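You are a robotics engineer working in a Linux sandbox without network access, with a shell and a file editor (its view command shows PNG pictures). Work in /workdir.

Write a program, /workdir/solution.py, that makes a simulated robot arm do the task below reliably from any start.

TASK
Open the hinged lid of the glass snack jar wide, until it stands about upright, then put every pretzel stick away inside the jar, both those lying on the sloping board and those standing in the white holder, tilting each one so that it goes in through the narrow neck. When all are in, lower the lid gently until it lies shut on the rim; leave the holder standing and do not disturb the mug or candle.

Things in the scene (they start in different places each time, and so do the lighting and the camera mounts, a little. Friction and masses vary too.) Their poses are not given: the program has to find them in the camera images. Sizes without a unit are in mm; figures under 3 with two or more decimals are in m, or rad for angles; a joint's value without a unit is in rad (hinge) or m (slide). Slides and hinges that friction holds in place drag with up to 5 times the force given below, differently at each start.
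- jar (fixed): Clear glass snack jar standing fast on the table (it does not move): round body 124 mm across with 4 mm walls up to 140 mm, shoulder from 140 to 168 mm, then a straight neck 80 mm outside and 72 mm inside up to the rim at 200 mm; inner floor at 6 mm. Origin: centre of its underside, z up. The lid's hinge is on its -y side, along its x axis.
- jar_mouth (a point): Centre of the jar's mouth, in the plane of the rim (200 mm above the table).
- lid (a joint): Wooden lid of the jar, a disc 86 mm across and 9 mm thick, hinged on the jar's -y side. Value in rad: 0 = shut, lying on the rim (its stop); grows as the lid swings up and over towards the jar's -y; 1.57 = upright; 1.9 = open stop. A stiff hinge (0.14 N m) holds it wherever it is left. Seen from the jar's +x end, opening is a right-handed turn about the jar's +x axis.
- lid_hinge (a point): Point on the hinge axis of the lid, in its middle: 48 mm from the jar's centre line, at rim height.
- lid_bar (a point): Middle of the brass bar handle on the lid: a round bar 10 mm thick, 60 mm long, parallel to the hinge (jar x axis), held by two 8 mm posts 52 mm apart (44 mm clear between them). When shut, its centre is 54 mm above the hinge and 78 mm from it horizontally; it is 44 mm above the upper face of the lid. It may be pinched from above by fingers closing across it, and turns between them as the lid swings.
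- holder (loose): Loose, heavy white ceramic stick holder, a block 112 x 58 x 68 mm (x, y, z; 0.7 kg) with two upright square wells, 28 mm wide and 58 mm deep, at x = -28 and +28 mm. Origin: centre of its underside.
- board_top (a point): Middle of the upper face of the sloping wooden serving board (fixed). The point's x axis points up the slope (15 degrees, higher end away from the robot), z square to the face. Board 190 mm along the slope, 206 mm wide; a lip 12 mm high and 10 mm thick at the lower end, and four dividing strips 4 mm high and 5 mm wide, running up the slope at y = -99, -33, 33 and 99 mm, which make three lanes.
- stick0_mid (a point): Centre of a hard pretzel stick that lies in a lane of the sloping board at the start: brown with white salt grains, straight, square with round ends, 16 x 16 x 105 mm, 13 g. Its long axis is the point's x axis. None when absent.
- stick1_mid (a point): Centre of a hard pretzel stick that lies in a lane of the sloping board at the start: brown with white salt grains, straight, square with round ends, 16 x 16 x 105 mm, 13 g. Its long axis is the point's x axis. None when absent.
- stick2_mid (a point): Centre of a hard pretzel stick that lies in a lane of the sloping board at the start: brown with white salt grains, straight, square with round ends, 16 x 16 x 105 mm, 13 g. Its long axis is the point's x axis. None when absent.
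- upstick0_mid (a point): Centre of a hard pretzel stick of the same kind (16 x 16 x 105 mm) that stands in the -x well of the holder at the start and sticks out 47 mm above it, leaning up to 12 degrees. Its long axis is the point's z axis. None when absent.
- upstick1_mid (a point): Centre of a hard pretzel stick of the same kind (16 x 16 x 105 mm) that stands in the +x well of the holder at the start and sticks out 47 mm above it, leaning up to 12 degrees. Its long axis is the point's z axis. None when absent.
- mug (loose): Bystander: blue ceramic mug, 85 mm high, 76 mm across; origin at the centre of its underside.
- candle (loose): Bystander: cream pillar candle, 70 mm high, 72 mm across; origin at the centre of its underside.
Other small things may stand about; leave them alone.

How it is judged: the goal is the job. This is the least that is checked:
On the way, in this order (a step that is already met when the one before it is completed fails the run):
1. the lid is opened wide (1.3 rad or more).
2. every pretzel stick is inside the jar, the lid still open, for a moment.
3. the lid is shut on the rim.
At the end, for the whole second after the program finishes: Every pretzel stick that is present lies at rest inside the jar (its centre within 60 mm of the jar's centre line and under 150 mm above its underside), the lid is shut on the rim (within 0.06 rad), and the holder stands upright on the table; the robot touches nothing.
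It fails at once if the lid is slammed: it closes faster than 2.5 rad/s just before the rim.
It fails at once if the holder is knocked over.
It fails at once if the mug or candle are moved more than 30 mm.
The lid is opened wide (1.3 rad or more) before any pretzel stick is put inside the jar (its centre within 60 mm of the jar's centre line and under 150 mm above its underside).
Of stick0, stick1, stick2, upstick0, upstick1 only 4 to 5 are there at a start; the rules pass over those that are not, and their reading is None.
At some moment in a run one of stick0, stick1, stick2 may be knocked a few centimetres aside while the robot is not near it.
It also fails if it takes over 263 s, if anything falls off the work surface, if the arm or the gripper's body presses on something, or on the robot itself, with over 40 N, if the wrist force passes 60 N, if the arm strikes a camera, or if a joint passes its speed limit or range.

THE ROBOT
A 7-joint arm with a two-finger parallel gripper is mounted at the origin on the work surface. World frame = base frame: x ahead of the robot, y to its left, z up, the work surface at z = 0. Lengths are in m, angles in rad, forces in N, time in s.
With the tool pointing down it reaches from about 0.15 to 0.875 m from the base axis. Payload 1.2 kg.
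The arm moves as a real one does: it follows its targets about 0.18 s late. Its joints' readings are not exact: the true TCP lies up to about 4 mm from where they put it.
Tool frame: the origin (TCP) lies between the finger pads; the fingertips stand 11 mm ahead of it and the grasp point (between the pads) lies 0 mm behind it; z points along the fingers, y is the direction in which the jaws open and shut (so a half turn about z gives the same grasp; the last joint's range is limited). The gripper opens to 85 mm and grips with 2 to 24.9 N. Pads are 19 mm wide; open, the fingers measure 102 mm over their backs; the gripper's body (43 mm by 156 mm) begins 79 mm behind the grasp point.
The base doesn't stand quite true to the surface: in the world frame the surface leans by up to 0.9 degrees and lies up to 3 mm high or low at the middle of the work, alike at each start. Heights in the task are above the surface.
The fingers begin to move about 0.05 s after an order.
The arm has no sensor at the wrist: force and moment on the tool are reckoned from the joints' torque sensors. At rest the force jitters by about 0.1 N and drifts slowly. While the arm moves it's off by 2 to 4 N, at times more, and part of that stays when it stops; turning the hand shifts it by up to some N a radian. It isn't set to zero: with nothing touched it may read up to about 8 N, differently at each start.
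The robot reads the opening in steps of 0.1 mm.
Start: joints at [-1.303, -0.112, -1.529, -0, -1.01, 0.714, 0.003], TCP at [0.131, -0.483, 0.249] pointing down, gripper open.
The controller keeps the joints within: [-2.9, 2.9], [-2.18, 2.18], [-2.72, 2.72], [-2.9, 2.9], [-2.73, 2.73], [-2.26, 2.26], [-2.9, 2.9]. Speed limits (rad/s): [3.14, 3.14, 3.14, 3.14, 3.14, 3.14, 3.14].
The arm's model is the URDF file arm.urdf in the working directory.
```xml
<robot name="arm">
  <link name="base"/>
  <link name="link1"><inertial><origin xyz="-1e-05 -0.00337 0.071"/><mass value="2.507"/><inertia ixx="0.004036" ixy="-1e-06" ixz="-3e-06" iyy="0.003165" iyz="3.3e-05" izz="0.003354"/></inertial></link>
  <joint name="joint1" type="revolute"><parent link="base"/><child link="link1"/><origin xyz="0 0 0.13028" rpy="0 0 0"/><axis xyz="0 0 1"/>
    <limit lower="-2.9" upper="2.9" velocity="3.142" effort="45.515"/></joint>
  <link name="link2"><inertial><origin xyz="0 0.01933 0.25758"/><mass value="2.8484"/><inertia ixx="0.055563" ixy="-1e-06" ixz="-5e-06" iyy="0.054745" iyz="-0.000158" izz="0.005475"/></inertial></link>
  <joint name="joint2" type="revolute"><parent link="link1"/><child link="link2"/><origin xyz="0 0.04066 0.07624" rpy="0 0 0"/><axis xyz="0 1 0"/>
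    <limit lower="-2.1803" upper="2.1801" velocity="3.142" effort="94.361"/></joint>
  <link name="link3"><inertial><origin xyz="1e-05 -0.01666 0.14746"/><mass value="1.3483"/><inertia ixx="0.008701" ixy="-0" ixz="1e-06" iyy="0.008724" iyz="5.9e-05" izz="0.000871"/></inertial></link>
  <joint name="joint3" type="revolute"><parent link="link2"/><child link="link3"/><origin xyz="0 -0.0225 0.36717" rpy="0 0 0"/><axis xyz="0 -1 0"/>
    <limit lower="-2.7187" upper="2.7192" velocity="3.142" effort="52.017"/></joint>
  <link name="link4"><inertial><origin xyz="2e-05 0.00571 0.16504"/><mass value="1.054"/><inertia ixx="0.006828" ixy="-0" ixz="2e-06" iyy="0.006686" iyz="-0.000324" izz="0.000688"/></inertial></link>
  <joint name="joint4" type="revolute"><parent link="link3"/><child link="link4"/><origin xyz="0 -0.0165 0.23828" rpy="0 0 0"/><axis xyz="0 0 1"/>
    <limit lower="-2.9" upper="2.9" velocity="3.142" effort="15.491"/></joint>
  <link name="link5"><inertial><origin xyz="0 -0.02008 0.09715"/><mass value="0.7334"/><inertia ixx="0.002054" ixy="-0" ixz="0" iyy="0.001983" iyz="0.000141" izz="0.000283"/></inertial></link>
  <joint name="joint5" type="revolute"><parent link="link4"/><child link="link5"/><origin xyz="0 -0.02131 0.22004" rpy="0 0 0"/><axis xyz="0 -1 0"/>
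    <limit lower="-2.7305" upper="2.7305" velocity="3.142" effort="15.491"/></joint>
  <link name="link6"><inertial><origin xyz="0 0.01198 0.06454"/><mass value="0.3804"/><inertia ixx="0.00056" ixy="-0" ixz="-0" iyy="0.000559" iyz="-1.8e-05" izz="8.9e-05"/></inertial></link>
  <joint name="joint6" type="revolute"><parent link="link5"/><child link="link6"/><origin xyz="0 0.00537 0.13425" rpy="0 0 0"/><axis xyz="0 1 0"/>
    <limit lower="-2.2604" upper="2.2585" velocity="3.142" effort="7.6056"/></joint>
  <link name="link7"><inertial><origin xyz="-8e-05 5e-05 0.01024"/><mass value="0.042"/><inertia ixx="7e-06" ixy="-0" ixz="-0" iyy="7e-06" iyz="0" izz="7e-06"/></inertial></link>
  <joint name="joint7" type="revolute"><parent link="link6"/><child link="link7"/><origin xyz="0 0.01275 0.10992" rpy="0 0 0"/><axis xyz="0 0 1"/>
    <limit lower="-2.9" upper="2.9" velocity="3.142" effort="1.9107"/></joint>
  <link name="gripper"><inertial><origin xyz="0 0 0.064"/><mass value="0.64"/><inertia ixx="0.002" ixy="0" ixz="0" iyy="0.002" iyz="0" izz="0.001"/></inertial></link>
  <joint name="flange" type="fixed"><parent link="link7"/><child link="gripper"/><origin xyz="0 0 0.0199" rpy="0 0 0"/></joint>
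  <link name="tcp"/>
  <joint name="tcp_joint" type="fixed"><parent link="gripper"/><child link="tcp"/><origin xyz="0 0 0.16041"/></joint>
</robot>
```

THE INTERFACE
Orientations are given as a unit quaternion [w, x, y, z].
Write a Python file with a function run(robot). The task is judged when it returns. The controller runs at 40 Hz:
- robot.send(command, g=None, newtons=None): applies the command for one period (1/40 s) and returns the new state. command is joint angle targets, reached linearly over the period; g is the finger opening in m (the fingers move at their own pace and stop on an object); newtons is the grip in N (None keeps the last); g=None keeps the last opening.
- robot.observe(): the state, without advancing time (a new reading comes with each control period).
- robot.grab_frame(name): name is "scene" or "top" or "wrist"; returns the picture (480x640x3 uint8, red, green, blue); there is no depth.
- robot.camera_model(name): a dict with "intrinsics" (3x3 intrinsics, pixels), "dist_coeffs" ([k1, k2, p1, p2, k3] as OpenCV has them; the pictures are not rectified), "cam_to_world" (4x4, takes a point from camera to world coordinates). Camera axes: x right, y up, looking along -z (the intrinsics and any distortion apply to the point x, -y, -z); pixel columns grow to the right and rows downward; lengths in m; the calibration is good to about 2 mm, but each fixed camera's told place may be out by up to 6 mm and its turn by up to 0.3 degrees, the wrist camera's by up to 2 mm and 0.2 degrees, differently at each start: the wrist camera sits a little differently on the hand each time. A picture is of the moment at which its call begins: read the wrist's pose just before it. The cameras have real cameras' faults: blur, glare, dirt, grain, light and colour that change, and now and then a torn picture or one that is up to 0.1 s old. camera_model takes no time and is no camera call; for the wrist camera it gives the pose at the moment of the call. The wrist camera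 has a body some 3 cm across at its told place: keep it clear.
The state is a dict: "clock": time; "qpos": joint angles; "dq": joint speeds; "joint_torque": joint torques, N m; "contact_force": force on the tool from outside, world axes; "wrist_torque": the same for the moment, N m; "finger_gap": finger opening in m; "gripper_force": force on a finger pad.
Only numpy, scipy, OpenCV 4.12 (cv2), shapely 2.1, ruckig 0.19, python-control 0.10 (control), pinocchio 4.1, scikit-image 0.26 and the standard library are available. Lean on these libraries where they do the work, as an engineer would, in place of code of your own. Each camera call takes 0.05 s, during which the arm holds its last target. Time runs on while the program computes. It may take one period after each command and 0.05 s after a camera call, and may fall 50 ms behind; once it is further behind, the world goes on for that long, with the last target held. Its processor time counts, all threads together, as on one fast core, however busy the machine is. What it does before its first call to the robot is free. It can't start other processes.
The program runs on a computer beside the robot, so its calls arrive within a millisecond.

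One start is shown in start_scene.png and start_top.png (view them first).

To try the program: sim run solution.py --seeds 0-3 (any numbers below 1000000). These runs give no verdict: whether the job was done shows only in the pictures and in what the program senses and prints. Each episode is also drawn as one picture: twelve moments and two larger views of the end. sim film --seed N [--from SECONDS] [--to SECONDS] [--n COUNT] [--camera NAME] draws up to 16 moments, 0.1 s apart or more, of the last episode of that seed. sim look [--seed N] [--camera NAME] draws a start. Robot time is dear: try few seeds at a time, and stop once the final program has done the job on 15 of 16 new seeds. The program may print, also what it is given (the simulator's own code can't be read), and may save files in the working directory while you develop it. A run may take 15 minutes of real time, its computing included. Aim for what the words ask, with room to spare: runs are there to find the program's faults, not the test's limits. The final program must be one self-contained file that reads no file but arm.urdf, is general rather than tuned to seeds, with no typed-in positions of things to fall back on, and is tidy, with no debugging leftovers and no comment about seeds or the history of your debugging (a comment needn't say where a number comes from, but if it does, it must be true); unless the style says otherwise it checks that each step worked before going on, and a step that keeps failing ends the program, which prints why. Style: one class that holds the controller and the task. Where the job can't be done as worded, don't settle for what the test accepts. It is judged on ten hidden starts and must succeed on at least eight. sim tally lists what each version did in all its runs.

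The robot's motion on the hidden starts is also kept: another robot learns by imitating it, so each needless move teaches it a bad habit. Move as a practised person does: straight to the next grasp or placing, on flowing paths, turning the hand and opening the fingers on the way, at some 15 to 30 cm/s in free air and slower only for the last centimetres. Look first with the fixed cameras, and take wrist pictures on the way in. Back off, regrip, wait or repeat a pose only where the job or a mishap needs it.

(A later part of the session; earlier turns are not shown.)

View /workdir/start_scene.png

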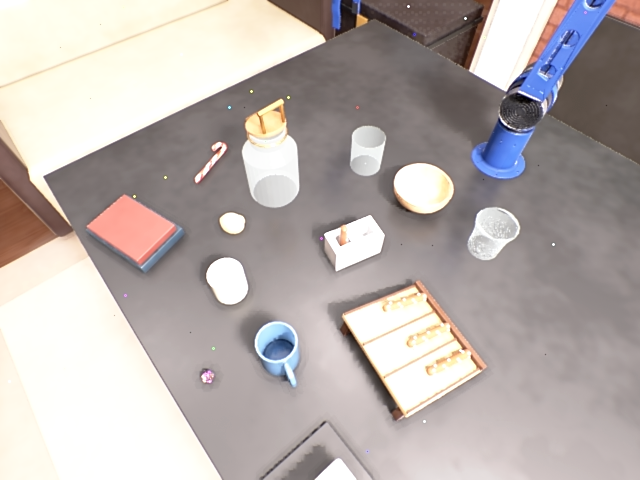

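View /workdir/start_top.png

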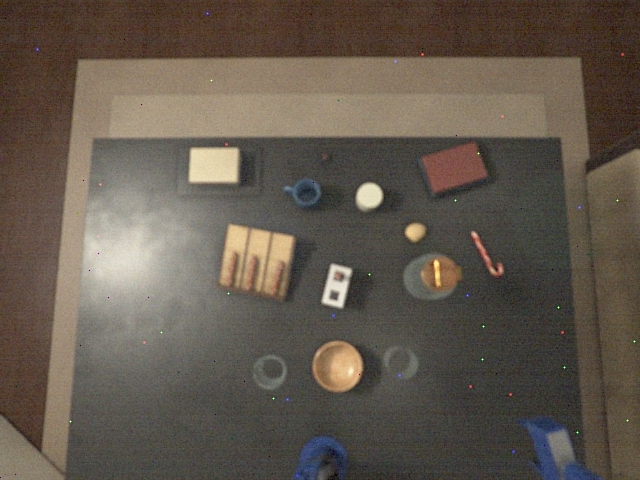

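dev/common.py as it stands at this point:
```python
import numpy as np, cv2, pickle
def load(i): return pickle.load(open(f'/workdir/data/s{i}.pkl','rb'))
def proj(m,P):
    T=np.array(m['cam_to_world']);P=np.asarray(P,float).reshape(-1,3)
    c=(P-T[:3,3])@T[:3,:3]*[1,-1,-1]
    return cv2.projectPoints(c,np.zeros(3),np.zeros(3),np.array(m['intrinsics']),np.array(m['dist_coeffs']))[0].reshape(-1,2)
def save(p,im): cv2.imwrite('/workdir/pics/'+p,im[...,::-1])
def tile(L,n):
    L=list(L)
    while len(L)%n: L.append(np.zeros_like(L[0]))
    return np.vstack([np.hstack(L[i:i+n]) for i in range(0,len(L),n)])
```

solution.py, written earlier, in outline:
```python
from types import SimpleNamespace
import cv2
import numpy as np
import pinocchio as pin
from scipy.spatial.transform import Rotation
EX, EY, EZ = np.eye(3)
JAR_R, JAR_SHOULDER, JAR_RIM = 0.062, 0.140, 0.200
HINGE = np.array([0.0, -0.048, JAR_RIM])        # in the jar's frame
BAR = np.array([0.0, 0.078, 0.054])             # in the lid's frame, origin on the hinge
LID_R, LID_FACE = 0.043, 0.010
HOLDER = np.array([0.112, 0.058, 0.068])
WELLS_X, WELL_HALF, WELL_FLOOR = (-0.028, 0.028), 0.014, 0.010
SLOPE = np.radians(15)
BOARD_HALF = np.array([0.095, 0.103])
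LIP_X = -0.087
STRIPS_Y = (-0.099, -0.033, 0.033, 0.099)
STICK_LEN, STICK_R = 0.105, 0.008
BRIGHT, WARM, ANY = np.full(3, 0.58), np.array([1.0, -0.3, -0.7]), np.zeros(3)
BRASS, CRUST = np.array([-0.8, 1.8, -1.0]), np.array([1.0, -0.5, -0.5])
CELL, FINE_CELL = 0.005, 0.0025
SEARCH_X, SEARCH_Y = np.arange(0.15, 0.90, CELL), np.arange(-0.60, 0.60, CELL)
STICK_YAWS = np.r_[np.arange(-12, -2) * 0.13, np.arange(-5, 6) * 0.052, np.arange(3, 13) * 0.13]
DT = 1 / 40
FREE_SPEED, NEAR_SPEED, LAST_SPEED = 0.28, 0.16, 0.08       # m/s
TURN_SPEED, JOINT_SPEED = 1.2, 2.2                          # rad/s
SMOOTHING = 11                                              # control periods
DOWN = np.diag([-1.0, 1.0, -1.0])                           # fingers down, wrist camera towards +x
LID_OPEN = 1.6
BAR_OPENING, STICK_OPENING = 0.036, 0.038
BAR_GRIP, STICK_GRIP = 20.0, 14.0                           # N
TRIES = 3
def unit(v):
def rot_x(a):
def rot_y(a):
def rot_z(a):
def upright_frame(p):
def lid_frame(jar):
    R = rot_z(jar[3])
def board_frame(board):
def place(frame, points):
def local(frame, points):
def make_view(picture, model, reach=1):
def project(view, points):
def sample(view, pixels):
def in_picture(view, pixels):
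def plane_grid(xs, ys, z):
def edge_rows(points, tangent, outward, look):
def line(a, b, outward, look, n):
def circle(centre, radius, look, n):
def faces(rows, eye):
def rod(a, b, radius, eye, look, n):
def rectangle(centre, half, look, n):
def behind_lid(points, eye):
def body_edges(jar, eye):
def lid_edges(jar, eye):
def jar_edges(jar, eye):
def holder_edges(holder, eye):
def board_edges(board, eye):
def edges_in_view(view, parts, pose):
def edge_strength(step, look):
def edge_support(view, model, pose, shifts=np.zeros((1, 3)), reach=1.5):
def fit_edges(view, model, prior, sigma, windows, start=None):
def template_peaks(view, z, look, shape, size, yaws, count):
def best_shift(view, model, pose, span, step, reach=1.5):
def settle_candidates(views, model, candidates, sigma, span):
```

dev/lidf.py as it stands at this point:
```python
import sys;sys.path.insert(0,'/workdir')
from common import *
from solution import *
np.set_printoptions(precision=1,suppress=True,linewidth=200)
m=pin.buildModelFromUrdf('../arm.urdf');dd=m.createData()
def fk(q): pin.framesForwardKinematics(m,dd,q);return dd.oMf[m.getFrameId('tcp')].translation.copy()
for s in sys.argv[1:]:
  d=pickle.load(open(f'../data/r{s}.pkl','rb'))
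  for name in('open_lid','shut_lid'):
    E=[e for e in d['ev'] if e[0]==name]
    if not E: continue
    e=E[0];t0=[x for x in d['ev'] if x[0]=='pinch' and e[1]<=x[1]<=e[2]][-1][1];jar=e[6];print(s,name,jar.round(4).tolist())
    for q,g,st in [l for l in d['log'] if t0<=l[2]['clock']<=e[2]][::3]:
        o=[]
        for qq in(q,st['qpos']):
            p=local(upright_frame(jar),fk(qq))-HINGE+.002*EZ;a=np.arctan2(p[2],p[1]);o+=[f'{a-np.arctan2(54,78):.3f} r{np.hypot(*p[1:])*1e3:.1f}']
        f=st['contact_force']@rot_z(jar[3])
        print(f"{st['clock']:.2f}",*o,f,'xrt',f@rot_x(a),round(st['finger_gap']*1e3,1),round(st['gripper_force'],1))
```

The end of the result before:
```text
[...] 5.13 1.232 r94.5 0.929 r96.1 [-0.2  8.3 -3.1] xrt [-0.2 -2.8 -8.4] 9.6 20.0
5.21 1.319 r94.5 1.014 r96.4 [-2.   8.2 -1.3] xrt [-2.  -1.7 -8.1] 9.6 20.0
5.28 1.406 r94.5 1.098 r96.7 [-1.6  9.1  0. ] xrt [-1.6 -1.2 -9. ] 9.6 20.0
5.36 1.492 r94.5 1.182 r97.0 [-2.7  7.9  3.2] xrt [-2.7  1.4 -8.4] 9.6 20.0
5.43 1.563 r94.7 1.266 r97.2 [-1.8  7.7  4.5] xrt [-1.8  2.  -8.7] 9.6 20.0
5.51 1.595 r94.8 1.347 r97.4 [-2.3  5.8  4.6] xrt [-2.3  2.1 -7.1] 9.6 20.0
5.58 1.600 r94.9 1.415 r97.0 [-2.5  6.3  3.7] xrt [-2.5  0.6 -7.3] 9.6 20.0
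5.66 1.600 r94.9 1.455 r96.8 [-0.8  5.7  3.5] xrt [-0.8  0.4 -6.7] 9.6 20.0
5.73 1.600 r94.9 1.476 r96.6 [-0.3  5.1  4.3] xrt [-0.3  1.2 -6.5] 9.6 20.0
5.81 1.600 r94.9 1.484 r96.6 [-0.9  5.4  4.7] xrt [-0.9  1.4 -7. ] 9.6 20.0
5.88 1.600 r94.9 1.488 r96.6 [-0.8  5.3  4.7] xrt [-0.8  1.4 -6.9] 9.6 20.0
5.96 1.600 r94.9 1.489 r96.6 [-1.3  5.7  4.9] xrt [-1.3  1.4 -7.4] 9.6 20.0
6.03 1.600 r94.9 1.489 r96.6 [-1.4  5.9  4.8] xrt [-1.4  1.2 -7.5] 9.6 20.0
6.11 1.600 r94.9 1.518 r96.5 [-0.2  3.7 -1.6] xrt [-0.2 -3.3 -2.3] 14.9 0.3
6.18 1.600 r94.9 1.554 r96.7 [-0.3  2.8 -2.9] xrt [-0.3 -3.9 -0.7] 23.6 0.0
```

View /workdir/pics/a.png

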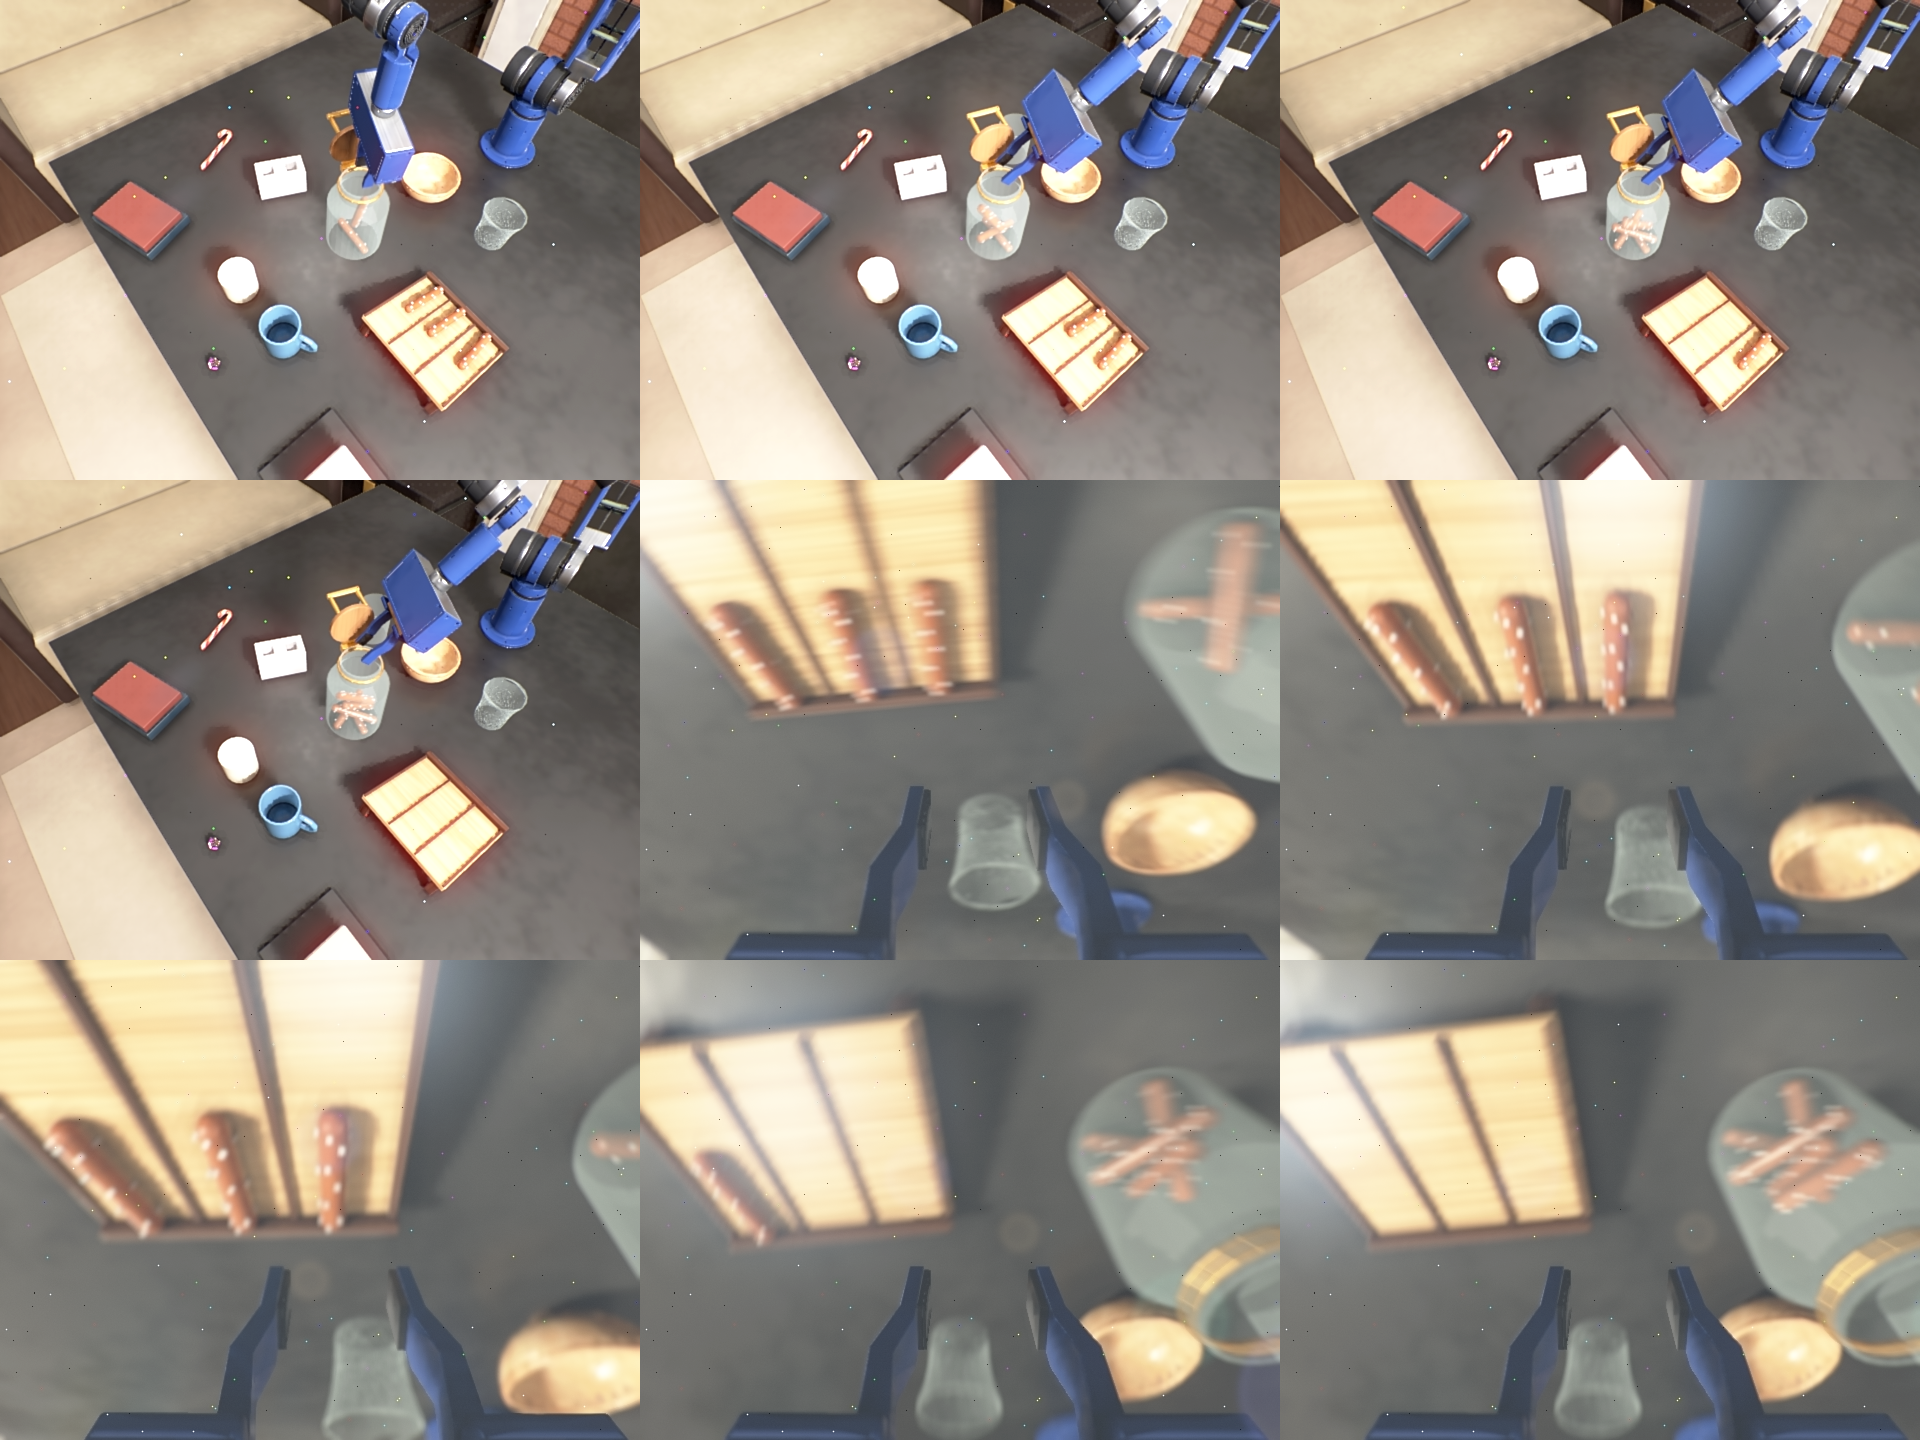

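```bash
cd /workdir/dev; cat > t7.py <<'E'
import sys;sys.path.insert(0,'/workdir')
from common import *
from solution import *
np.set_printoptions(precision=4,suppress=True,linewidth=200)
def draw(im,v,model,p,k,col=(0,255,0)):
    _,px,n,_=edges_in_view(v,model(p,v.eye),p)
    for q in px: cv2.circle(im,tuple(int(round(c)) for c in (q+.5)*k-.5),2,col,-1)
def wrist(s,name):
    d=pickle.load(open(f'../data/r{s}.pkl','rb'))
    W=[p for p in d['pics'] if p[0]=='wrist'];E=[e for e in d['ev'] if e[0]=='wrist_fit']
    return [(p,e) for p,e in zip(W,E) if e[4][0]==name]
if __name__=='__main__':
  A=[]
  for s,ks in((1,(0,2,3)),(2,(5,8,11))):
    L=wrist(s,'board')
    for k in ks:
        p,e=L[k];v=make_view(p[3],p[2],2);im=cv2.resize(p[3][:320],None,fx=1.5,fy=1.5);draw(im,v,board_edges,e[3],1.5);A.append(im)
  save('a.png',tile(A,2))
E
python t7.py
```

View /workdir/pics/a.png

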